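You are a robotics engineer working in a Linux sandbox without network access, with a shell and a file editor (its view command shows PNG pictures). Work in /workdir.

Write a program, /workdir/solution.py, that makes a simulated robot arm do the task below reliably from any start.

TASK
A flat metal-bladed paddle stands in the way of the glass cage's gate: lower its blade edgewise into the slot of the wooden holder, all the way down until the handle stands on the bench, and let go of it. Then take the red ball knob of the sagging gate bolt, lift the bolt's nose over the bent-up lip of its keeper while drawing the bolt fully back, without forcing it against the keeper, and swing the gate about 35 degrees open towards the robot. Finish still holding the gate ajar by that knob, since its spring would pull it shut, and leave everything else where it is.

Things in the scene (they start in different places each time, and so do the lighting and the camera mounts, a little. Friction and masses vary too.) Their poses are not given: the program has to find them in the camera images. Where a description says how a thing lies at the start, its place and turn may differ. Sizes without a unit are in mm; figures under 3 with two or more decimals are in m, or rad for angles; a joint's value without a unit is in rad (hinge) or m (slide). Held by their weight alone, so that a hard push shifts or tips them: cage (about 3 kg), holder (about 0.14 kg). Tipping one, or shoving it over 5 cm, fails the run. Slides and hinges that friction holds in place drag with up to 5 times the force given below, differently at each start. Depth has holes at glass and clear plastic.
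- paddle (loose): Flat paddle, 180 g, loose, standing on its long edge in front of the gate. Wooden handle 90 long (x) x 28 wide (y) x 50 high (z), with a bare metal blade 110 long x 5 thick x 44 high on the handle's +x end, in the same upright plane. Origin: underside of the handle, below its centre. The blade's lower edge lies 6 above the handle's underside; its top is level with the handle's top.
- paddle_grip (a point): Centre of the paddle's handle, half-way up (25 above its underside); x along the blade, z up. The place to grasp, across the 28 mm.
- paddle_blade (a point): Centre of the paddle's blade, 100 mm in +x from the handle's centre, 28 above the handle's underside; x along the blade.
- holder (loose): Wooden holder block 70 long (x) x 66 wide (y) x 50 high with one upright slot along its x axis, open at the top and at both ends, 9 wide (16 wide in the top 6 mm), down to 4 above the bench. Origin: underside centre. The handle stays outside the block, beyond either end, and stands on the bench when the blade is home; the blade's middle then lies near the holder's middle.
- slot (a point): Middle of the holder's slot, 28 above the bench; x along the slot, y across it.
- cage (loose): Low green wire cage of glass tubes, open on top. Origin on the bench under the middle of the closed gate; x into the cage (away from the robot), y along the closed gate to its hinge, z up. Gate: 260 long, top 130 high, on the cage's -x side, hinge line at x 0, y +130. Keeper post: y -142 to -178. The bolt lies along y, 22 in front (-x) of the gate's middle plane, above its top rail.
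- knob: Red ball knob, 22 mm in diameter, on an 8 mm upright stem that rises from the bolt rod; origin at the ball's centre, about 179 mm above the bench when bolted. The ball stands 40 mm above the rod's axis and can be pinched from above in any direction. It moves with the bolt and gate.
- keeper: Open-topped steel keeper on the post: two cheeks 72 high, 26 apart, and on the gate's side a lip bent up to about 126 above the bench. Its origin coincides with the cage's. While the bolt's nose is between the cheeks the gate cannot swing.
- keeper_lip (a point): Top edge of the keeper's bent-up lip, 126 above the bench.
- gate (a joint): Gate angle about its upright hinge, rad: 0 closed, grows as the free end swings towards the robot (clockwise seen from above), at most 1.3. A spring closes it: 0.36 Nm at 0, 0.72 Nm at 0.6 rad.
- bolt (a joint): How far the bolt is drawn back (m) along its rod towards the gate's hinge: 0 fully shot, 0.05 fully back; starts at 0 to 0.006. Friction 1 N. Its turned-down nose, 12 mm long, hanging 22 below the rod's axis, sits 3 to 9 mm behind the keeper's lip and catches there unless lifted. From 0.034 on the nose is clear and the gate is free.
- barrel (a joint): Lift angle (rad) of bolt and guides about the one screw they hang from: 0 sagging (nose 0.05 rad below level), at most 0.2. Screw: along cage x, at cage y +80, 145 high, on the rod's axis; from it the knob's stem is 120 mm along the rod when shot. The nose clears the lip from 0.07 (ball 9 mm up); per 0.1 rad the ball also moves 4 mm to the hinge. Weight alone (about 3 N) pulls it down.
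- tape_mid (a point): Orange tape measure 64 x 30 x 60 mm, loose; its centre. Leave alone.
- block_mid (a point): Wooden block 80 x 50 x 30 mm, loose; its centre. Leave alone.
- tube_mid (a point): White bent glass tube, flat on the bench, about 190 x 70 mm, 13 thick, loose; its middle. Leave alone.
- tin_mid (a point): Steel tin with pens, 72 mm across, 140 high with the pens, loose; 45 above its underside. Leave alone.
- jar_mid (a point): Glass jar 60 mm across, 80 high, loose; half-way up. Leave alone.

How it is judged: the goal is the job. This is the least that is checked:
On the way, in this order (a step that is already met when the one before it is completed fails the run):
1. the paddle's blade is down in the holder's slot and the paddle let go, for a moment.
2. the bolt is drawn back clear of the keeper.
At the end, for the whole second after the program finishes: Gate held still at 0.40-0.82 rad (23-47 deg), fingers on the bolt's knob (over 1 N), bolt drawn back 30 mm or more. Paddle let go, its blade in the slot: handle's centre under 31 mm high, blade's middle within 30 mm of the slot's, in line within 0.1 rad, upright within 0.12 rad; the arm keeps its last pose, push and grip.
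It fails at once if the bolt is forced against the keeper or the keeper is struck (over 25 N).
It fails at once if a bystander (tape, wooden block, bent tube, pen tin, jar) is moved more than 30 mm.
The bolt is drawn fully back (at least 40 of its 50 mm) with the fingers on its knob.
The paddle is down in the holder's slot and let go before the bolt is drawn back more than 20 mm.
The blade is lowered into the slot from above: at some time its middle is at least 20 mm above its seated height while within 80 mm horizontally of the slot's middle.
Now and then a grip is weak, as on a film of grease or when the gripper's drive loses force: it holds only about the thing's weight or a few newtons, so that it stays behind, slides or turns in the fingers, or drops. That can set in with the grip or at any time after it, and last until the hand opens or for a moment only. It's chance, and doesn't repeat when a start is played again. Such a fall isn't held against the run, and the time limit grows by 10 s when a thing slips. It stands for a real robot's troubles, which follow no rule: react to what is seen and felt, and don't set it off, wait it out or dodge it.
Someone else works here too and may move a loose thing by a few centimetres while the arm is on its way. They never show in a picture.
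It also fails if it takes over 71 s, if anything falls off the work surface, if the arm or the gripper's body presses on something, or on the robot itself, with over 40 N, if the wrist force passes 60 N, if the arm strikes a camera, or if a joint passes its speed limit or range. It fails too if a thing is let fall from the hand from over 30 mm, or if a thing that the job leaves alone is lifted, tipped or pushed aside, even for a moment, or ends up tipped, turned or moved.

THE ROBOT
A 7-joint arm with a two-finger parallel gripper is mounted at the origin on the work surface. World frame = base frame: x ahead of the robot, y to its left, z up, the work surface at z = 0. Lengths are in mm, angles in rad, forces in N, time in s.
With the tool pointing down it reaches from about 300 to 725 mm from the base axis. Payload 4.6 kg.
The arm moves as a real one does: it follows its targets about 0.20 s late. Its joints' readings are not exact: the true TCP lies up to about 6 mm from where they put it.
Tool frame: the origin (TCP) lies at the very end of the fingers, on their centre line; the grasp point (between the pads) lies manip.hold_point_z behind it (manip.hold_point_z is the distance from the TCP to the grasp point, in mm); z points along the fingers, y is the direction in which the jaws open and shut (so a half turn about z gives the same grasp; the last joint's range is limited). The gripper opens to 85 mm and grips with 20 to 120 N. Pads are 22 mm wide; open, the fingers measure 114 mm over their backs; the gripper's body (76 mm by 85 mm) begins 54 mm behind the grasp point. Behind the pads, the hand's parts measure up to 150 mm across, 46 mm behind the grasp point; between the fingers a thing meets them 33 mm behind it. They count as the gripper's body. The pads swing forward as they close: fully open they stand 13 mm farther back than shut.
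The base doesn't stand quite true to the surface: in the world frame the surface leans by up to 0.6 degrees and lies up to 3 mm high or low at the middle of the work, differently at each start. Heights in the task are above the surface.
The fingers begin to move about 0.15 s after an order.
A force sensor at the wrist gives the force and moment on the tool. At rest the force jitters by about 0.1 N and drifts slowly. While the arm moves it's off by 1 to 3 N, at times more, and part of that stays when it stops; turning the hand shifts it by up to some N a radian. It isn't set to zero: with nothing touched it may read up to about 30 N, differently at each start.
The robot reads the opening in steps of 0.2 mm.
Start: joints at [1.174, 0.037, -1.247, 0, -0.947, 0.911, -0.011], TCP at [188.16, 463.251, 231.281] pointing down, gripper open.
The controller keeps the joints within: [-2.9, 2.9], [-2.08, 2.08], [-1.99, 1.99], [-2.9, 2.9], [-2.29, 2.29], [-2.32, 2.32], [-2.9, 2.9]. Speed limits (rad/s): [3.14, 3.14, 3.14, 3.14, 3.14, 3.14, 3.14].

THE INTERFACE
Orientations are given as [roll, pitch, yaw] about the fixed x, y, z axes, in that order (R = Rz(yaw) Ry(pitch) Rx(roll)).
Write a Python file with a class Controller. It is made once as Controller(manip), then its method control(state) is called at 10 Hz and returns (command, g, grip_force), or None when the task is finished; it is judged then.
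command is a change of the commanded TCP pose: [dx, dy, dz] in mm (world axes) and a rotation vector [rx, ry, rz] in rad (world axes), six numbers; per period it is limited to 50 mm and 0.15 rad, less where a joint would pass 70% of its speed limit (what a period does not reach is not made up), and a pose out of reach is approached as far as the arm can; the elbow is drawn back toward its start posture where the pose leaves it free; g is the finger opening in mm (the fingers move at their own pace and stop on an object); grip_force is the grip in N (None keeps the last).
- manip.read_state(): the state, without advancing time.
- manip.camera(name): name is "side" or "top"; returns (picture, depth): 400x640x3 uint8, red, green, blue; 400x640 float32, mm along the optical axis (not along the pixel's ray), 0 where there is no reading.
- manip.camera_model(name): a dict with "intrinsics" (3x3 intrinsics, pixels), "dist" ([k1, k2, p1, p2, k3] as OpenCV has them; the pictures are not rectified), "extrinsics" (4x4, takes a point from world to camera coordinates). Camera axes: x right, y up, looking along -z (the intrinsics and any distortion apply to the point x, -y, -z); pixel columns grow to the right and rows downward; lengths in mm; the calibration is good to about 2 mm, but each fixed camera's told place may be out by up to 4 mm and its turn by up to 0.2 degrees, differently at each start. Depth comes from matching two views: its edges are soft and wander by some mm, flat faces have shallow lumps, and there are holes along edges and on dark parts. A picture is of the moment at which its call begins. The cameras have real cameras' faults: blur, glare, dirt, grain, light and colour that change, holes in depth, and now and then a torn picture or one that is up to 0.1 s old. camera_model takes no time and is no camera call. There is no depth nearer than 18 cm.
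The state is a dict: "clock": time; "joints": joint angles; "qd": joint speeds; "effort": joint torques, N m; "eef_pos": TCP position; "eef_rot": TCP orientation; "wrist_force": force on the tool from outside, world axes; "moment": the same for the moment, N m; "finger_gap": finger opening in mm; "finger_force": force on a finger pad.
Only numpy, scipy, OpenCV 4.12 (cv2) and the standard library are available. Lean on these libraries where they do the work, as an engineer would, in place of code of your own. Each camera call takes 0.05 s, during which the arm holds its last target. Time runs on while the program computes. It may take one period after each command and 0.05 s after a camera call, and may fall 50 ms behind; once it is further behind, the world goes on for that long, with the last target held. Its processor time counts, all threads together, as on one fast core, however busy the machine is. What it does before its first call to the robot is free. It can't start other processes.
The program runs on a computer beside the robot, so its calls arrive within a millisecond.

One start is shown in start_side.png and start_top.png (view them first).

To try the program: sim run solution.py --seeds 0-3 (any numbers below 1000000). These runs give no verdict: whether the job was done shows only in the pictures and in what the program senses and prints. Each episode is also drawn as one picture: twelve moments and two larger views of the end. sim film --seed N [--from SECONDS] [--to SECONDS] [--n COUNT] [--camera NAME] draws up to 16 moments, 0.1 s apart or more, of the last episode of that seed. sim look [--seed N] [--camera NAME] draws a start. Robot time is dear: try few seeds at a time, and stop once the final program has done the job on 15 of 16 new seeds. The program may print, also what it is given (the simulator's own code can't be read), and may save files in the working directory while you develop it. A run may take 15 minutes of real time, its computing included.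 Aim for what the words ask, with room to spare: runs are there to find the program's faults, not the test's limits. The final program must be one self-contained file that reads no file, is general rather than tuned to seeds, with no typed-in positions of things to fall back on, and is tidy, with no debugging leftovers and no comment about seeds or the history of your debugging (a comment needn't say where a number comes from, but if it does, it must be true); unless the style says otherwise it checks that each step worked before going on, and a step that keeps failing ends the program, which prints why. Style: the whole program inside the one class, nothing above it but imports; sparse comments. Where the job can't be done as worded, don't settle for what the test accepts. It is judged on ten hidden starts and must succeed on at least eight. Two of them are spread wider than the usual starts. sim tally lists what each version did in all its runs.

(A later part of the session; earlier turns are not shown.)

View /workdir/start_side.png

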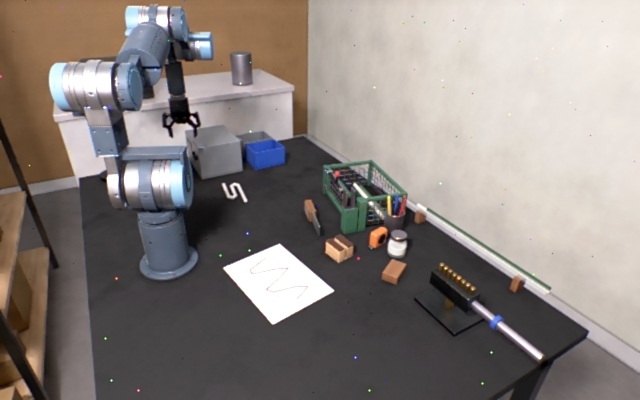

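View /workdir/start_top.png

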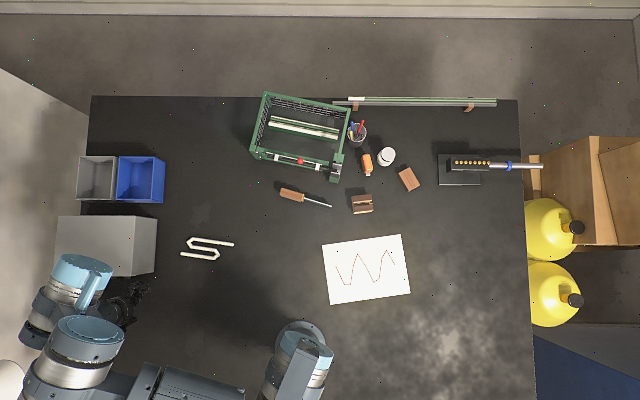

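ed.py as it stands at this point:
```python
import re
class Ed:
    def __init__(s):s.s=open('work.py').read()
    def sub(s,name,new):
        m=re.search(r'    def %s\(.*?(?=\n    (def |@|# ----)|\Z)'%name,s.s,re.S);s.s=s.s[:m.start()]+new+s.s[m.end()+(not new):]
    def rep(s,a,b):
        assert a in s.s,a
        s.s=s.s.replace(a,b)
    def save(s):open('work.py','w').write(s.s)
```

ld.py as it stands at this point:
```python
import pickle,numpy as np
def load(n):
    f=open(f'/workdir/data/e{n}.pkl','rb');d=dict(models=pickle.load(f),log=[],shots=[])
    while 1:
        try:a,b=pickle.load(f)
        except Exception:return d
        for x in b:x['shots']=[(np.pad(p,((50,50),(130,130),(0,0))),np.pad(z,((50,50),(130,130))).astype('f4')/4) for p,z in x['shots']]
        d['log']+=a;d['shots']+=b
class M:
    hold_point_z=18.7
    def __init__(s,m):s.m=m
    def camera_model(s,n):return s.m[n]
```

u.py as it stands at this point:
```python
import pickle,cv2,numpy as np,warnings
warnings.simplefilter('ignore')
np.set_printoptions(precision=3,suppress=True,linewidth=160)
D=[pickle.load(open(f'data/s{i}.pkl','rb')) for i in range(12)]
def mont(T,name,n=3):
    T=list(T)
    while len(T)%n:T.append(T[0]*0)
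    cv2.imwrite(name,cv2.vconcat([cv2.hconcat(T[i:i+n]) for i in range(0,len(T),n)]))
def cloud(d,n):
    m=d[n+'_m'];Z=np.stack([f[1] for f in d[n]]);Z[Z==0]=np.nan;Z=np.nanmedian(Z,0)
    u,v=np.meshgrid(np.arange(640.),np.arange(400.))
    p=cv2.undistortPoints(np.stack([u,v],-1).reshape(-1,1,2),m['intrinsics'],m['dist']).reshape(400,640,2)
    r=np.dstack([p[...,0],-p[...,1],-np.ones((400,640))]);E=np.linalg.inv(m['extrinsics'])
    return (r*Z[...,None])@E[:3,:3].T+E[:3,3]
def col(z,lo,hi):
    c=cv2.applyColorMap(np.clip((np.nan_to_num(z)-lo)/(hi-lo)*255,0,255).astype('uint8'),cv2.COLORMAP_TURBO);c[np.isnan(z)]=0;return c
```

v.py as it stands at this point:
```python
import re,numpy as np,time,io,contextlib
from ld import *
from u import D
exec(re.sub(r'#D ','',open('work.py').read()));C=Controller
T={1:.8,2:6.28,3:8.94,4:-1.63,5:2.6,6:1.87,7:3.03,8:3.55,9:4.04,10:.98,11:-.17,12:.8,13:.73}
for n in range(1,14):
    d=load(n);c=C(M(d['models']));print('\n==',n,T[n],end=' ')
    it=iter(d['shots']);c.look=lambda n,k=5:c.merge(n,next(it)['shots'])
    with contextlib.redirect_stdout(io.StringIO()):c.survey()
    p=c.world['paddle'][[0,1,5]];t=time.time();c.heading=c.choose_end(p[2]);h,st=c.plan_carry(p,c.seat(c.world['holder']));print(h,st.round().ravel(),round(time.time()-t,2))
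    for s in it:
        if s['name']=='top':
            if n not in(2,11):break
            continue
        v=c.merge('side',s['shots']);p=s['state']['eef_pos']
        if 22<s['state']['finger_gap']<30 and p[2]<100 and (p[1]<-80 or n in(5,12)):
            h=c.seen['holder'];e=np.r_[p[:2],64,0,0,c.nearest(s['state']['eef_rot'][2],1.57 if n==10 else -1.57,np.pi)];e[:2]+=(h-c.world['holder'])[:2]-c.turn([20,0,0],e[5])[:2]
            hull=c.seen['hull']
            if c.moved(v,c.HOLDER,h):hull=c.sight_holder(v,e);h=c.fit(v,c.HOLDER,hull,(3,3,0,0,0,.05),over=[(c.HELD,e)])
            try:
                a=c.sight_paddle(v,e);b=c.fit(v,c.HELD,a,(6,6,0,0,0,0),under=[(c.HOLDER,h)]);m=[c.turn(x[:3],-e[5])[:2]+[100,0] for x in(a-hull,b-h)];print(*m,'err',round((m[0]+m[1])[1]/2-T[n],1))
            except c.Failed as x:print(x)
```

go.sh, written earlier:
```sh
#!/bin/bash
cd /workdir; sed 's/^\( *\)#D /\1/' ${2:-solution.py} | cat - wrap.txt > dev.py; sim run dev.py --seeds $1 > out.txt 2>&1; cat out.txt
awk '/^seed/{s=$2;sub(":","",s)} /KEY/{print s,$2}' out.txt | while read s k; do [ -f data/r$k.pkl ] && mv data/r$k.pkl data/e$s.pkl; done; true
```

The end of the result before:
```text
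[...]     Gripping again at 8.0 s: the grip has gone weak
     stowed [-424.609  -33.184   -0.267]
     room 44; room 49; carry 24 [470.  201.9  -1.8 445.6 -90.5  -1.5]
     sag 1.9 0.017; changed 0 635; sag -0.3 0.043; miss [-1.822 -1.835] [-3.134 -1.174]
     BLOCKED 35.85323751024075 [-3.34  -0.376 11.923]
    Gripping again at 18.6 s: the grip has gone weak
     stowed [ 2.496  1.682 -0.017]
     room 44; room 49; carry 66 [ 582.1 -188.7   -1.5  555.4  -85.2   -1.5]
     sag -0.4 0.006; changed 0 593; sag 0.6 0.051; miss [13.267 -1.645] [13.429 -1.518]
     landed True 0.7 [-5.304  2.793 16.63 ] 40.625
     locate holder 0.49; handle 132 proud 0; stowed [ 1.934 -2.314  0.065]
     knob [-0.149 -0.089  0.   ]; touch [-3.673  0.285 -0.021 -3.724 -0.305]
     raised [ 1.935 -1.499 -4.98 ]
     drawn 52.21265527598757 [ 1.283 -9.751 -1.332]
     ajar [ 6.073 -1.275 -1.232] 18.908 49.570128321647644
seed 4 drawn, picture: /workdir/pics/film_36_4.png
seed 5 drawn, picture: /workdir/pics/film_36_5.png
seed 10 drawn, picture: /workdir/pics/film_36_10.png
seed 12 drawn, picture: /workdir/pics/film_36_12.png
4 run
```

```bash
cd /workdir; python3 - <<'E'
from ed import Ed
e=Ed()
e.rep('''        self.opening = 56
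        yield from self.travel(self.hand_on(paddle, 0)''','''        # Close to the gate, stand off with wider jaws so that the knuckles miss the bolt.
        shy = np.clip(113 + self.unplace(self.hand_on(paddle, 0), self.cage)[0], 0, 14)
        paddle += self.turn([-shy, 0, 0], self.cage[5])
        self.opening = 56 + 2 * shy
        yield from self.travel(self.hand_on(paddle, 0)''')
e.rep("np.arange(width + 12, width - 7, -3)","np.arange(max(self.opening - 16, width + 12), width - 7, -3)")
e.rep("HOLDER_PLAN, 0.45","HOLDER_PLAN, 0.35");e.rep("PADDLE_PLAN, 0.45","PADDLE_PLAN, 0.35")
e.rep('''        expected = self.in_view() * [1, 1, 0, 0, 0, 1]
''','');e.rep("self.check_stowed(expected)","self.check_stowed()")
e.rep('''    def check_stowed(self, expected):
        side = self.look("side")
''','''    def check_stowed(self):
        x, y, yaw = self.seat(self.seen["holder"])
        side, expected = self.look("side"), np.array([x, y, 0, 0, 0, yaw])
''')
e.sub('take_knob','''    def reach_knob(self):
        knob, yaw = self.world["knob"], self.cage[5] + np.pi / 2
        self.opening = 50
        yield from self.travel(knob, self.wrist_yaw((knob, yaw), (knob, yaw - self.AJAR)))
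        yield from self.settle()
        self.check_cage(self.look("side", 3))
        yield from self.tare()
        yield from self.move(self.above(knob, knob[2] - 17), speed=35, limit=5)

    def take_knob(self):
        """Pinch the ball across the gate, after a light touch has shown just where it is."""
        yaw = self.cage[5]
        inward, along = self.turn(np.eye(3)[:2], yaw)
        for _ in range(3):
            yield from self.settle()
            yield from self.tare()
            if not (yield from self.probe(inward, 30, 9, 1.5)):
                raise self.Failed("the finger does not find the knob")
            (push, drag, _), (_, _, torque) = self.turn((yield from self.feel(4)).reshape(2, 3), -yaw)
            half_gap = self.state["finger_gap"] / 2
            offset = np.clip((1000 * torque + half_gap * drag) / max(-push, 2), -12, 12)
            #D print(' touch', np.array([push, drag, torque, offset, (self.tcp - self.world['knob']) @ inward - half_gap + 11]))
            yield from self.move(self.target - (half_gap - 10.5) * inward)
            yield from self.move(self.target + offset * along)
            if abs(offset) < 9:
                break
        yield from self.pinch(21, 50)
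        self.check_knob()
''')
e.rep('''    def draw_bolt(self):''','''    def draw_bolt(self, bolt):''');e.rep("yaw, bolt = self.cage[5], self.bolt","yaw = self.cage[5]")
e.rep('''        origin = self.target - self.turn(self.ball(bolt, 0), yaw)
''','''        # The nose of a part-drawn bolt may already be resting on the lip.
        origin = self.target - self.turn(self.ball(bolt, 0.03 * (bolt > 11)), yaw)
''')
e.rep("origin += inward * (self.give() @ inward)","origin += inward * (self.give() @ inward) + self.UP * self.give(10)")
e.sub('open_gate','''    def open_gate(self):
        yield from self.reach_knob()
        yield from self.take_knob()
        first, along = self.target, self.turn([0, 1, 0], self.cage[5])
        for tries_left in (2, 1, 0):
            path = []
            try:
                yield from self.draw_bolt(min(self.bolt + (self.target - first) @ along, 50))
                yield from self.swing_gate(path)
                return
            except self.Failed as reason:
                # Shut the gate by hand, so that it does not slam when the knob is let go.
                while path and self.state["finger_gap"] > 14:
                    yield self.command(*path.pop())
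                yield from self.wait(0.2)
                if path or not tries_left or not isinstance(reason, self.Slipped):
                    raise
                print(f"Gripping again at {self.state['clock']:.1f} s: {reason}")
            yield from self.release(38)
            yield from self.move(first + along * max((self.tcp - first) @ along - 2, 0), speed=30, limit=8)
            yield from self.take_knob()
''')
e.save()
E
cat > v.py <<'E'
import re,numpy as np,cv2
from ld import *
from u import D
from work import Controller as C
for d in D:
    c=C(M({n:d[n+'_m'] for n in('top','side')}));c.look=lambda n:c.merge(n,d[n]);c.survey();top=c.look('top');o=[]
    for nm,B,pl,w in(('holder',c.HOLDER,c.HOLDER_PLAN,(np.array([450.,0]),650,0,1.57)),('paddle',c.PADDLE,c.PADDLE_PLAN,(c.place([-120,0,0],c.cage),200,0,3.14))):
        h=top['height'].copy();ol=cv2.convexHull(np.int32(c.project(top,c.corners(B,c.world[nm]))));cv2.fillConvexPoly(h,ol,0);cv2.polylines(h,[ol],True,0,7)
        s,p=c.find(dict(top,height=h),pl,*w);o+=[round(c.find(top,pl,*w)[0],2),round(s,2),p[:2].round()]
    print(*o,c.unplace(c.place(c.GRASP,c.world['paddle']),c.cage)[:2].round())
E
python3 v.py
cat > faults.txt <<'E'
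FAULTS={857653:('draw_bolt',2.6,30,22.5),679914:('swing_gate',2.0,30,21.5)}
E
./go.sh 5,6; grep -v '#[DW] ' work.py > solution.py; cat solution.py
```

```text
0.84 0.42 [496. 228.] 0.77 0.35 [571.   8.] [-111.    3.]
0.82 0.42 [434. 248.] 0.76 0.33 [588.  93.] [-130.  -38.]
0.86 0.43 [456.  40.] 0.82 0.34 [710. 210.] [-110.  -22.]
0.82 0.43 [470. 122.] 0.77 0.3 [547. 294.] [-141.  -35.]
0.77 0.42 [ 832. -108.] 0.8 0.27 [569. 275.] [-125.  -39.]
0.76 0.43 [438. 204.] 0.73 0.27 [539. 266.] [-145.  -34.]
0.79 0.42 [440.  56.] 0.65 0.31 [600. 245.] [-109.  -17.]
0.83 0.44 [426. 288.] 0.81 0.36 [588. 110.] [-127.    2.]
0.81 0.42 [470. 134.] 0.79 0.27 [553. 283.] [-113.  -43.]
0.86 0.44 [526. 156.] 0.83 0.33 [587. 257.] [-116.    6.]
0.79 0.43 [542. 100.] 0.79 0.25 [660.  44.] [-122.  -56.]
0.77 0.41 [430. 244.] 0.73 0.32 [571. 354.] [-137.    8.]
seed 5: ran (58.2 s, 0.65 s of it while the program computed)
  peaks (forces smoothed over 0.04 s; joint_speed as a share of its limit): {'wrist_N': 23.17, 'joint_speed': 0.32}
  printed:
    KEY 679914
     locate cage 0.62; locate holder 0.77; locate paddle 0.73;[417.595 195.982  -1.491] [ 359.127 -252.423    1.36 ] [-1.928 -1.52   0.004] survey 3.4 [541.835 259.981   0.349]
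     stowed [355.072   7.915   0.288]
     room 50; room 50; knob [1.692 3.979 0.   ]; changed 0 611; room 50; room 50; carry 24 [416.1 195.6  -1.5 410.2  -8.5  -1.8]
     sag 1.8 -0.002; changed 0 794; sag 2.4 0.038; miss [-1.092  3.259] [6.306 1.865]
     landed True 1.3 [-3.608 -3.218 12.562] 19.6
     locate holder 0.45; handle 118 proud 0; stowed [2.881 1.932 0.002]
     knob [-0.622  0.68   0.   ]; touch [-4.829 -0.208  0.009  0.804  1.152]
     raised [-0.903 -1.298 -5.144]
     drawn 50.644644657232966 [ -1.822 -13.707   0.807]
    Gripping again at 46.3 s: the grip has gone weak
     touch [-4.689 -0.214  0.02   3.431  0.758]
     raised [ 0.759 -3.108 -5.634]
     drawn 50.21591017158876 [  0.005 -10.341  -1.154]
     ajar [ 5.622 -3.091  1.734] 18.745 49.605297446250916
seed 6: ran (51.18 s, 0.72 s of it while the program computed)
  peaks (forces smoothed over 0.04 s; joint_speed as a share of its limit): {'wrist_N': 16.79, 'joint_speed': 0.31}
  printed:
    KEY 857653
     locate cage 0.61; locate holder 0.78; locate paddle 0.62;[417.886  65.359  -1.565] [ 492.44  -450.724   -1.285] [2.528 3.852 0.014] survey 4.5 [525.52   74.63    0.109]
     stowed [-418.935   48.801   -0.286]
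     room 50; room 47; knob [ 0.687 -2.907  0.   ]; changed 0 325; room 50; room 47; carry 24 [ 415.1   65.6   -1.6  374.7 -244.7   -1.3]
     sag 1.5 0.038; changed 0 690; sag -1.3 0.033; miss [-2.509  0.496] [-0.215  2.138]
     landed True -1.3 [-1.928  0.06  10.315] 20.7083
     locate holder 0.51; handle 180 proud 0; stowed [2.833 0.306 0.031]
     knob [-0.69  -3.324  0.   ]; touch [-5.204 -1.075  0.01  -3.294 -0.846]
     raised [ 0.678 -0.953 -5.569]
    Gripping again at 35.2 s: the grip has gone weak
     touch [-4.601 -0.713  0.01  -0.734 -0.703]
     raised [ 1.601 -0.319 -6.031]
     drawn 58.302608876900095 [  1.417 -11.446  -0.082]
     ajar [ 7.798 -1.23  -2.797] 19.071 49.25968408584595
seed 5 drawn, picture: /workdir/pics/film_38_5.png
seed 6 drawn, picture: /workdir/pics/film_38_6.png
2 run
import cv2
import numpy as np
from scipy.ndimage import zoom
from scipy.optimize import least_squares
from scipy.spatial import KDTree
from scipy.spatial.transform import Rotation


class Controller:
    """Stows the paddle in its holder, then unbolts the gate and holds it ajar.

    A pose is [x, y, height above the bench, roll, pitch, yaw]. The steps are
    generators that yield one command per control period.
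    """

    class Failed(Exception):
        pass

    class Slipped(Failed):
        pass

    # Shapes are lists of boxes: x range, y range, z range, material.
    PADDLE = ((-45, 38, -14, 14, 0, 50, 0), (38, 45, -14.5, 14.5, 0, 50.5, 1),
              (45, 155, -2.5, 2.5, 6, 50, 2))
    HOLDER = ((-35, 35, -4.5, 4.5, 0, 4, 0),
              (-34.5, 34.5, 4.5, 32.5, 0, 44, 1), (-34.5, 34.5, -32.5, -4.5, 0, 44, 2),
              (-34.5, 34.5, 8, 32.5, 44, 50, 3), (-34.5, 34.5, -32.5, -8, 44, 50, 4),
              (-35, 35, 8, 32.5, 50, 51, 5), (-35, 35, -32.5, -8, 50, 51, 5))
    HELD = PADDLE + ((9, 31, 14, 27, 13, 70, 3), (9, 31, -27, -14, 13, 70, 3))
    # Plainer shapes for the depth picture, which rounds off the holder's edges.
    PADDLE_HULL = ((-45, 45, -14, 14, 0, 50), (45, 155, -2.5, 2.5, 6, 50))
    HOLDER_HULL = ((-33.5, 33.5, 7.5, 31.5, 0, 49), (-33.5, 33.5, -31.5, -7.5, 0, 49))
    # Plans: a thing's height, the drop that counts as a miss, the rectangles of its top faces.
    PADDLE_PLAN = (50, 40, ((-45, 45, -14, 14), (45, 155, -2.5, 2.5)))
    HOLDER_PLAN = (50, 20, ((-35, 35, 8, 33), (-35, 35, -33, -8)))
    CAGE_PLAN = (130, 40, ((-28, 7, -126, 89), (200, 212, -167, 153),
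                           (-11, 212, 140, 153), (13, 212, -167, -155)))
    FACES = ((0, 1, 3, 2), (4, 5, 7, 6), (0, 1, 5, 4), (2, 3, 7, 6), (0, 2, 6, 4), (1, 3, 7, 5))
    ON_BENCH = (10, 10, 0, 0, 0, 0.2)

    PERIOD = 0.1
    LEVER = 0.19  # m, wrist sensor to the held blade
    SKIM = 24
    HOVER = 66
    CRUISE = 222
    LIFT = 0.135
    AJAR = np.radians(35)
    UP = np.array([0.0, 0.0, 1.0])
    GRASP = np.array([20.0, 0.0, 12.0])
    HINGE = np.array([0.0, 130.0, 0.0])

    def __init__(self, manip):
        cv2.setNumThreads(1)
        self.manip = manip
        self.cameras = {name: self.calibrate(name) for name in ("top", "side")}
        self.opening, self.grip = 85.0, 40.0
        self.world, self.seen, self.paddle_stowed = {}, {}, False
        self.steps = self.run()

    def control(self, state):
        self.state = state
        try:
            return next(self.steps), float(self.opening), float(self.grip)
        except StopIteration:
            return None
        except self.Failed as reason:
            print("Stopped:", reason)
            return None

    # ---- Geometry

    @staticmethod
    def turn(vector, yaw):
        c, s = np.cos(yaw), np.sin(yaw)
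        return np.asarray(vector, float) @ np.array([[c, s, 0], [-s, c, 0], [0, 0, 1]])

    @staticmethod
    def nearest(angle, reference, period=2 * np.pi):
        return angle - period * np.round((angle - reference) / period)

    @staticmethod
    def place(points, pose):
        return Rotation.from_euler("xyz", pose[3:]).apply(points) + pose[:3]

    @staticmethod
    def unplace(points, pose):
        return (points - pose[:3]) @ Rotation.from_euler("xyz", pose[3:]).as_matrix()

    def corners(self, boxes, pose):
        return self.place([(x, y, z) for b in boxes
                           for x in b[0:2] for y in b[2:4] for z in b[4:6]], pose)

    def ball(self, bolt, barrel, gate=0.0):
        """The knob's centre in the cage's frame."""
        c, s = np.cos(barrel - 0.05), np.sin(barrel - 0.05)
        shut = np.array([-22, 80 - (120 - bolt) * c + 40 * s, 145 + (120 - bolt) * s + 40 * c])
        return self.HINGE + self.turn(shut - self.HINGE, -gate)

    def bench(self, point):
        return np.mean([c["bench"] for c in self.cameras.values()], 0) @ [point[0], point[1], 1]

    # ---- Vision

    def calibrate(self, name):
        model = self.manip.camera_model(name)
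        K, dist = np.array(model["intrinsics"], float), np.array(model["dist"], float)
        mount = np.linalg.inv(model["extrinsics"])
        pixels = np.dstack(np.meshgrid(np.arange(640.0), np.arange(400.0)))
        flat = cv2.undistortPoints(pixels.reshape(-1, 1, 2), K, dist).reshape(400, 640, 2)
        axes = mount[:3, :3] * [1, -1, -1]
        rays = np.dstack([flat, np.ones((400, 640))]) @ axes.T
        return dict(K=K, dist=dist, eye=mount[:3, 3], axes=axes, rays=rays.astype(np.float32),
                    blur=0.7 if name == "side" else 0.2)

    def look(self, name, count=5):
        return self.merge(name, [self.manip.camera(name) for _ in range(count)])

    def merge(self, name, shots):
        camera = self.cameras[name]
        pictures, depths = map(np.array, zip(*shots))
        valid = (depths > 0).sum(0)
        depth = np.where(2 * valid >= len(shots), depths.sum(0) / np.maximum(valid, 1), np.nan)
        if "bench" not in camera:
            self.level(camera, depth)
        height = camera["eye"][2] + depth * camera["rays"][..., 2]
        solid = (np.hypot(*np.gradient(depth)) < 14) & (height > 8) & (height < 300)
        return dict(camera, pictures=pictures, height=height.astype(np.float32),
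                    points=camera["eye"] + camera["rays"][solid] * depth[solid, None])

    def level(self, camera, depth):
        """Re-express a camera so that z is the height above the bench as it sees it."""
        points = (camera["eye"] + camera["rays"][::2, ::2] * depth[::2, ::2, None]).reshape(-1, 3)
        reach = np.hypot(points[:, 0], points[:, 1])
        points = points[(abs(points[:, 2]) < 25) & (points[:, 0] > 200) & (reach < 800)]
        if len(points) < 500:
            raise self.Failed("the bench is not in view")
        terms = np.c_[points[:, :2], np.ones(len(points))]
        keep = np.ones(len(points), bool)
        for _ in range(5):
            plane = np.linalg.lstsq(terms[keep], points[keep, 2], rcond=None)[0]
            error = points[:, 2] - terms @ plane
            keep = abs(error) < 2.5 * error[keep].std()
        shear = np.eye(3, dtype=np.float32)
        shear[2, :2] = -plane[:2]
        camera.update(bench=plane, eye=shear @ camera["eye"] - plane[2] * self.UP,
                      axes=shear @ camera["axes"], rays=camera["rays"] @ shear.T)

    @staticmethod
    def project(view, points):
        local = (np.reshape(points, (-1, 3)) - view["eye"]) @ np.linalg.inv(view["axes"]).T
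        pixels, _ = cv2.projectPoints(local, np.zeros(3), np.zeros(3), view["K"], view["dist"])
        return pixels.reshape(-1, 2)

    @staticmethod
    def on_ray(view, rays, height):
        return view["eye"] + rays * (height - view["eye"][2]) / rays[..., 2:]

    def heights_through(self, view, centre, cells, cell, z):
        """Heights of what the camera sees through a level grid at height z."""
        knots = np.linspace(-1, 1, 33) * cells * cell
        x, y = np.meshgrid(centre[0] + knots, centre[1] + knots)
        pixels = self.project(view, np.dstack([x, y, np.full_like(x, z)])).T.reshape(2, 33, 33)
        u, v = (zoom(p, (2 * cells + 1) / 33, np.float32, order=1, mode="nearest") for p in pixels)
        return cv2.remap(view["height"], u, v, cv2.INTER_LINEAR, borderValue=np.nan)

    def search(self, view, plan, centre, radius, yaws, cell):
        """Best match of a plan in the depth picture: (score up to 1, pose)."""
        top, drop, rects = plan[0], plan[1], np.array(plan[2], np.float32)
        low, high = rects[:, ::2].min(0), rects[:, 1::2].max(0)
        middle = np.append((low + high) / 2, 0)
        half = int((np.linalg.norm(high - low) / 2 + 15) / cell)
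        seen = self.heights_through(view, centre, half + int(radius / cell), cell, top) - top
        evidence = np.float32(np.nan_to_num(np.interp(seen, [-drop, -7, 8, 22], [-1, 1, 1, 0])))
        line = np.arange(-half, half + 1) * cell
        grid = np.stack(np.meshgrid(line, line, 0), -1)[:, :, 0]
        matches = []
        for yaw in yaws:
            x, y, _ = np.moveaxis(self.turn(grid, -yaw) + middle, -1, 0)
            outside = np.array([np.max([a - x, x - b, c - y, y - d], 0) for a, b, c, d in rects])
            face = np.clip(0.5 - outside / cell, 0, 1)
            rim = (outside.min(0) > 2) & (outside < 13)
            kernel = face / face.sum((1, 2), keepdims=True) - rim / rim.sum((1, 2), keepdims=True)
            scores = cv2.matchTemplate(evidence, np.float32(kernel.mean(0) / 2), cv2.TM_CCORR)
            _, score, _, at = cv2.minMaxLoc(scores)
            xy = (np.array(at) - len(scores) // 2) * cell + centre[:2] - self.turn(middle, yaw)[:2]
            matches.append((score, np.array([*xy, 0, 0, 0, yaw])))
        return max(matches, key=lambda match: match[0])

    def find(self, view, plan, centre, radius, yaw, swing):
        """Coarse, then fine search within a radius and a swing either side of a yaw."""
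        _, pose = self.search(view, plan, centre, radius, yaw + np.arange(-swing, swing, 0.05), 4)
        return self.search(view, plan, pose, 120, pose[5] + np.linspace(-0.05, 0.05, 11), 2)

    def align(self, view, boxes, guess, spread, reach, keep=True):
        """Fit a shape to the depth picture; spread is the doubt in each part of the guess."""
        spread, boxes = np.array(spread, float), np.array(boxes, float)
        free = np.flatnonzero(spread)
        eye = self.unplace(view["eye"], guess)
        faces = []
        for box in boxes:
            for side in range(6):
                if (eye[side // 2] > box[side]) == side % 2:
                    faces.append(box.reshape(3, 2).copy())
                    faces[-1][side // 2] = box[side]
        low, high = np.moveaxis(faces, -1, 0)

        def distance(points, pose):
            local = self.unplace(points, pose)[:, None]
            return np.linalg.norm(local - np.clip(local, low, high), axis=2).min(1)

        def shifted(change):
            return guess + change @ np.diag(spread)[free]

        points = view["points"][(np.linalg.norm(view["points"] - guess[:3], axis=1) < 220) & keep]
        points = points[distance(points, guess) < reach]
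        change = np.zeros(len(free))
        for scale in (6, 2):
            change = least_squares(lambda c: np.r_[distance(points, shifted(c)), 2 * c], change,
                                   loss="cauchy", f_scale=scale, max_nfev=20, xtol=1e-3).x
        return shifted(change)

    def render(self, view, bodies, origin, size, fine=6):
        """Share of each pixel taken by the background and by each kind of face."""
        width, height = size
        labels, count = np.zeros((height * fine, width * fine), np.uint8), 1
        for boxes, pose in bodies:
            pixels = self.project(view, self.corners(boxes, pose)).reshape(-1, 8, 2)
            pixels = np.round(((pixels - origin + 0.5) * fine - 0.5) * 16).astype(np.int32)
            eye = self.unplace(view["eye"], pose)
            boxes = np.array(boxes)
            distance = abs(eye - np.clip(eye, boxes[:, 0:6:2], boxes[:, 1:6:2])).sum(1)
            for i in np.argsort(-distance):
                for side, face in enumerate(self.FACES):
                    if (eye[side // 2] > boxes[i, side]) == side % 2:
                        label = count + 3 * int(boxes[i, 6]) + side // 2
                        cv2.fillConvexPoly(labels, pixels[i, list(face)], label, shift=4)
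            count += 3 * int(boxes[:, 6].max() + 1)
        bins = (np.arange(height * width).reshape(height, 1, width, 1) * count
                + labels.reshape(height, fine, width, fine))
        shares = np.bincount(bins.ravel(), minlength=height * width * count)
        return shares.reshape(height, width, count).astype(np.float32) / fine ** 2

    def fit(self, view, boxes, guess, spread, under=(), over=()):
        """Fit a shape to the colour picture, solving for its faces' colours as well.
< truncated lines 295-657 >
...dle(self, paddle, height, speed, *checks):
        yield from self.move(self.hand_on(paddle, height), paddle[2] + self.twist, speed, 10,
                             (self.check_paddle, *checks))

    def pick_paddle(self):
        paddle, holder = self.world["paddle"][[0, 1, 5]], self.world["holder"]
        self.twist = self.wrist_yaw((paddle, paddle[2]), (holder, self.choose_end(paddle[2]))) - paddle[2]
        # Close to the gate, stand off with wider jaws so that the knuckles miss the bolt.
        shy = np.clip(113 + self.unplace(self.hand_on(paddle, 0), self.cage)[0], 0, 14)
        paddle += self.turn([-shy, 0, 0], self.cage[5])
        self.opening = 56 + 2 * shy
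        yield from self.travel(self.hand_on(paddle, 0), paddle[2] + self.twist)
        yield from self.move(self.hand_on(paddle, 60), speed=200, limit=10)
        yield from self.settle()
        side = self.look("side")
        if np.linalg.norm(paddle[:2] - self.cage[:2]) < 200:
            self.check_cage(side)
        if self.moved(side, self.PADDLE, self.seen["paddle"]):
            raise self.Failed("the paddle has been moved")
        yield from self.tare()
        yield from self.move(self.hand_on(paddle, 26), speed=30, limit=4)
        yield from self.grasp_paddle(paddle, 0, 60)

    def grasp_paddle(self, paddle, height, speed):
        yield from self.move(self.hand_on(paddle, height), speed=speed, limit=5)
        yield from self.settle()
        yield from self.pinch(28, 70)
        self.check_paddle()

    def set_down(self):
        """Stand the held paddle on the nearest free piece of bench."""
        here, height = self.in_hand()
        spots = here + [self.turn([r, 0, 0], a) for r in range(0, 200, 20) for a in np.arange(0, 6.2, 0.4)]
        reach = 220 - abs(np.linalg.norm(spots[:, :2], axis=1) - 505)
        room = np.min([self.clearance(spots, 0), self.holder_gap(spots), reach], 0).clip(max=10)
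        if room[0] < (0 if height < self.SKIM + 5 else 10):
            height = max(height, self.HOVER + 15)
            yield from self.shift_paddle(here, height, 70)
            yield from self.shift_paddle(spots[np.argmax(room)], height, 120)
        if not (yield from self.lower_paddle(38, 45)):
            self.grip = 20
            yield from self.lower_paddle(-6, 8)

    def regrip_paddle(self):
        yield self.command(self.tcp + 0.6 * (self.target - self.tcp) * [1, 1, 0])
        paddle, height = self.in_hand()
        if height < 48 and self.stowed(self.in_view(), self.seen["holder"]):
            # Resting on the holder, it needs a sound grip before it can be lifted clear.
            yield from self.release(44)
            yield from self.grasp_paddle(paddle, 18, 25)
        yield from self.set_down()
        yield from self.release(46)
        yield from self.tare()
        yield from self.grasp_paddle(self.in_hand()[0], 0, 25)

    def carry_paddle(self):
        """Bring the paddle close to the holder and see that it will pass over it."""
        start, holder = self.in_hand()[0], self.world["holder"]
        self.heading = self.nearest(self.choose_end(start[2]), np.arctan2(holder[1], holder[0]) - self.twist)
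        height, stops = self.plan_carry(start, self.seat(holder))
        yield from self.shift_paddle(start, height, 80, self.check_grip)
        for stop in stops:
            yield from self.shift_paddle(stop, height, 250, self.check_grip)
        yield from self.shift_paddle(stops[-1], max(height, self.HOVER), 90, self.check_grip)
        yield from self.settle()
        self.sight_paddle(self.look("side", 3), self.in_view())

    def aim_blade(self):
        """Line the blade up with the slot as the side camera sees them both."""
        for attempt in range(4):
            seat = self.seat(self.world["holder"])
            yield from self.shift_paddle(seat, self.in_hand()[1], 180, self.check_grip)
            yield from self.shift_paddle(seat, self.HOVER, 120)
            yield from self.settle()
            side, expected = self.look("side"), self.in_view()
            moved = self.moved(side, self.HOLDER, self.seen["holder"])
            if moved or attempt:
                hull = self.sight_holder(side, expected)
                holder = self.fit(side, self.HOLDER, hull, (3, 3, 0, 0, 0, 0.05), over=[(self.HELD, expected)])
                change = holder - self.seen["holder"]
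                self.world["holder"] += change
                self.seen.update(holder=holder, hull=hull)
                self.reference = side["height"]
                moved = np.linalg.norm(change * [1, 1, 0, 0, 0, 70]) > 5
            if not moved:
                break
            if abs(self.choose_end(seat[2]) - seat[2]) > np.pi / 2:
                yield from self.carry_paddle()
        else:
            raise self.Failed("the holder does not keep still")
        by_depth = self.sight_paddle(side, expected)
        by_colour = self.fit(side, self.HELD, by_depth, (6, 6, 0, 0, 0, 0),
                             under=[(self.HOLDER, self.seen["holder"])])
        offset = (by_depth - self.seen["hull"] + by_colour - self.seen["holder"])[:2] / 2
        seat = self.seat(np.r_[seat[:2] - offset, self.world["holder"][2:]])
        yield from self.shift_paddle(seat, self.HOVER - 11, 60)
        yield from self.settle()

    def side_push(self):
        """Sideways force on the blade, from the moment, which is the finer measure."""
        return self.turn(self.state["moment"] - self.zero[3:], self.twist - self.yaw)[0] / self.LEVER

    def find_wall(self, way):
        """Edge the blade sideways; returns where it meets the holder, or None."""
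        across = self.turn([0, way, 0], self.yaw - self.twist)
        for _ in range(21):
            yield self.command(self.target + 0.6 * across)
            self.check_paddle()
            if way * self.side_push() < -0.25:
                return self.tcp
        return None

    def lower_paddle(self, height, speed):
        return (yield from self.probe(-self.UP, self.in_hand()[1] - height, speed, 2.5, 0.3, [self.check_paddle]))

    def insert_blade(self):
        """Lower the blade; if it lands on the ledge in the slot's mouth, centre it by touch."""
        across = self.turn([0, 1, 0], self.yaw - self.twist)
        aim = self.target
        yield from self.tare()
        strays = [-8, 8]
        for way in (1, -1, 1, -1, 0):
            if not (yield from self.lower_paddle(29, 10)):
                break
            self.check_grip()
            if not way or not strays:
                raise self.Failed("the blade does not enter the slot")
            yield from self.move(self.target + 2.5 * self.UP)
            yield from self.wait(0.4)
            wall = yield from self.find_wall(way)
            middle = aim + strays.pop() * across if wall is None else wall - 5.3 * way * across
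            yield from self.move(np.append(middle[:2], self.target[2]))
            yield from self.wait(0.3)
        landed = (yield from self.lower_paddle(5, 14)) or (yield from self.lower_paddle(-8, 5))
        if not landed or self.in_hand()[1] > 14:
            raise self.Slipped("the handle does not come down on the bench")

    def check_stowed(self):
        x, y, yaw = self.seat(self.seen["holder"])
        side, expected = self.look("side"), np.array([x, y, 0, 0, 0, yaw])
        holder = self.sight_holder(side, expected)
        paddle = self.fit(side, self.PADDLE[:2], expected, (5, 5, 0, 0, 0, 0), over=[(self.HOLDER, holder)])
        local = self.unplace(side["points"], paddle)
        handle, proud = ((abs(local - middle) < size).all(1).sum()
                         for middle, size in (((0, 0, 48), (45, 18, 9)), ((100, 0, 95), (60, 15, 32))))
        if handle < 20 or proud > 8 or not self.stowed(paddle, holder):
            raise self.Failed("the paddle does not stand in the slot")

    def stow_paddle(self):
        yield from self.pick_paddle()
        self.holding = True
        for tries_left in (2, 1, 0):
            try:
                yield from self.carry_paddle()
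                yield from self.aim_blade()
                yield from self.insert_blade()
                break
            except self.Slipped as reason:
                if not tries_left:
                    raise
                print(f"Gripping again at {self.state['clock']:.1f} s: {reason}")
                yield from self.regrip_paddle()
        self.holding = False
        yield from self.release(46)
        yield from self.move(self.above(self.target, self.CRUISE))
        self.check_stowed()

    # ---- The gate

    def check_knob(self):
        if not 14 < self.state["finger_gap"] < 26:
            raise self.Failed("the knob is not between the fingers")

    def reach_knob(self):
        knob, yaw = self.world["knob"], self.cage[5] + np.pi / 2
        self.opening = 50
        yield from self.travel(knob, self.wrist_yaw((knob, yaw), (knob, yaw - self.AJAR)))
        yield from self.settle()
        self.check_cage(self.look("side", 3))
        yield from self.tare()
        yield from self.move(self.above(knob, knob[2] - 17), speed=35, limit=5)

    def take_knob(self):
        """Pinch the ball across the gate, after a light touch has shown just where it is."""
        yaw = self.cage[5]
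        inward, along = self.turn(np.eye(3)[:2], yaw)
        for _ in range(3):
            yield from self.settle()
            yield from self.tare()
            if not (yield from self.probe(inward, 30, 9, 1.5)):
                raise self.Failed("the finger does not find the knob")
            (push, drag, _), (_, _, torque) = self.turn((yield from self.feel(4)).reshape(2, 3), -yaw)
            half_gap = self.state["finger_gap"] / 2
            offset = np.clip((1000 * torque + half_gap * drag) / max(-push, 2), -12, 12)
            yield from self.move(self.target - (half_gap - 10.5) * inward)
            yield from self.move(self.target + offset * along)
            if abs(offset) < 9:
                break
        yield from self.pinch(21, 50)
        self.check_knob()

    def draw_bolt(self, bolt):
        """Lift the nose over the lip, draw the bolt to its stop and let it sag again."""
        yaw = self.cage[5]
        inward, along = self.turn(np.eye(3)[:2], yaw)
        # The nose of a part-drawn bolt may already be resting on the lip.
        origin = self.target - self.turn(self.ball(bolt, 0.03 * (bolt > 11)), yaw)
        rise = origin + self.turn(self.ball(bolt, self.LIFT), yaw) - self.target
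        height = np.linalg.norm(rise)
        if (yield from self.probe(rise / height, height, 14, 12, 0.5, [self.check_knob, self.check_grip])):
            origin = self.target - self.turn(self.ball(bolt, 0.2), yaw)
        yield from self.wait(0.1)
        while self.force @ along > -9:
            if bolt > 60:
                raise self.Failed("the bolt does not follow the hand")
            bolt += 1.7 if 23 < bolt < 42 else 0.8
            origin += inward * (self.give() @ inward) + self.UP * self.give(10)
            yield self.command(origin + self.turn(self.ball(bolt, self.LIFT), yaw))
            self.check_knob()
            self.check_grip()
        bolt -= (self.target - self.tcp) @ along
        yield self.command(self.tcp - 0.3 * along)
        if bolt < 43:
            raise self.Failed("the bolt catches before it is fully back")
        yield from self.wait(0.2)
        origin = self.target - self.turn(self.ball(50, self.LIFT), yaw)
        for barrel in np.linspace(self.LIFT, 0, 11)[1:]:
            origin += self.give(3) * [1, 1, self.force[2] > 0]
            yield self.command(origin + self.turn(self.ball(50, barrel), yaw))
            self.check_knob()

    def swing_gate(self, path):
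        yaw, tool_yaw = self.cage[5], self.yaw
        origin = self.target - self.turn(self.ball(50, 0), yaw)
        for gate in self.AJAR * (1 - np.cos(np.pi * np.minimum(np.arange(1, 34) / 28, 1))) / 2:
            # Keep the bolt lightly against its stop and the guides resting on theirs.
            pull, draw, lift = self.turn(self.force, gate - yaw)
            if abs(pull) > 16:
                raise self.Failed("the gate does not swing freely")
            ease = [0, draw - np.clip(draw, -5, -1.5), lift - np.clip(lift, -2, 2)]
            origin += self.turn(np.clip(0.04 * np.array(ease), -0.4, 0.4), yaw - gate)
            path.append((origin + self.turn(self.ball(50, 0, gate), yaw), tool_yaw - gate))
            yield self.command(*path[-1])
            self.check_knob()
        pull = self.turn((yield from self.feel())[:3], self.AJAR - yaw)[0]
        self.check_knob()
        self.check_grip()
        if pull < 2:
            raise self.Failed("the gate's spring is not felt")

    def open_gate(self):
        yield from self.reach_knob()
        yield from self.take_knob()
        first, along = self.target, self.turn([0, 1, 0], self.cage[5])
        for tries_left in (2, 1, 0):
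            path = []
            try:
                yield from self.draw_bolt(min(self.bolt + (self.target - first) @ along, 50))
                yield from self.swing_gate(path)
                return
            except self.Failed as reason:
                # Shut the gate by hand, so that it does not slam when the knob is let go.
                while path and self.state["finger_gap"] > 14:
                    yield self.command(*path.pop())
                yield from self.wait(0.2)
                if path or not tries_left or not isinstance(reason, self.Slipped):
                    raise
                print(f"Gripping again at {self.state['clock']:.1f} s: {reason}")
            yield from self.release(38)
            yield from self.move(first + along * max((self.tcp - first) @ along - 2, 0), speed=30, limit=8)
            yield from self.take_knob()

    # ---- The job

    def recover(self):
        """Let go safely and clear the cameras' view."""
        if self.holding and self.state["finger_gap"] > 20:
            yield from self.set_down()
        yield from self.release(50)
        yield from self.travel(*self.home)
        yield from self.settle()

    def run(self):
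        self.home = self.target, self.yaw = self.tcp, float(self.state["eef_rot"][2])
        self.zero = np.r_[self.state["wrist_force"], self.state["moment"]]
        for tries_left in range(4, -1, -1):
            try:
                self.holding = False
                self.survey()
                if not (self.paddle_stowed or self.stowed(self.world["paddle"], self.world["holder"])):
                    yield from self.stow_paddle()
                self.paddle_stowed = True
                yield from self.open_gate()
                return
            except self.Failed as reason:
                if not tries_left:
                    raise
                print(f"Trying again at {self.state['clock']:.1f} s: {reason}")
                yield from self.recover()
```

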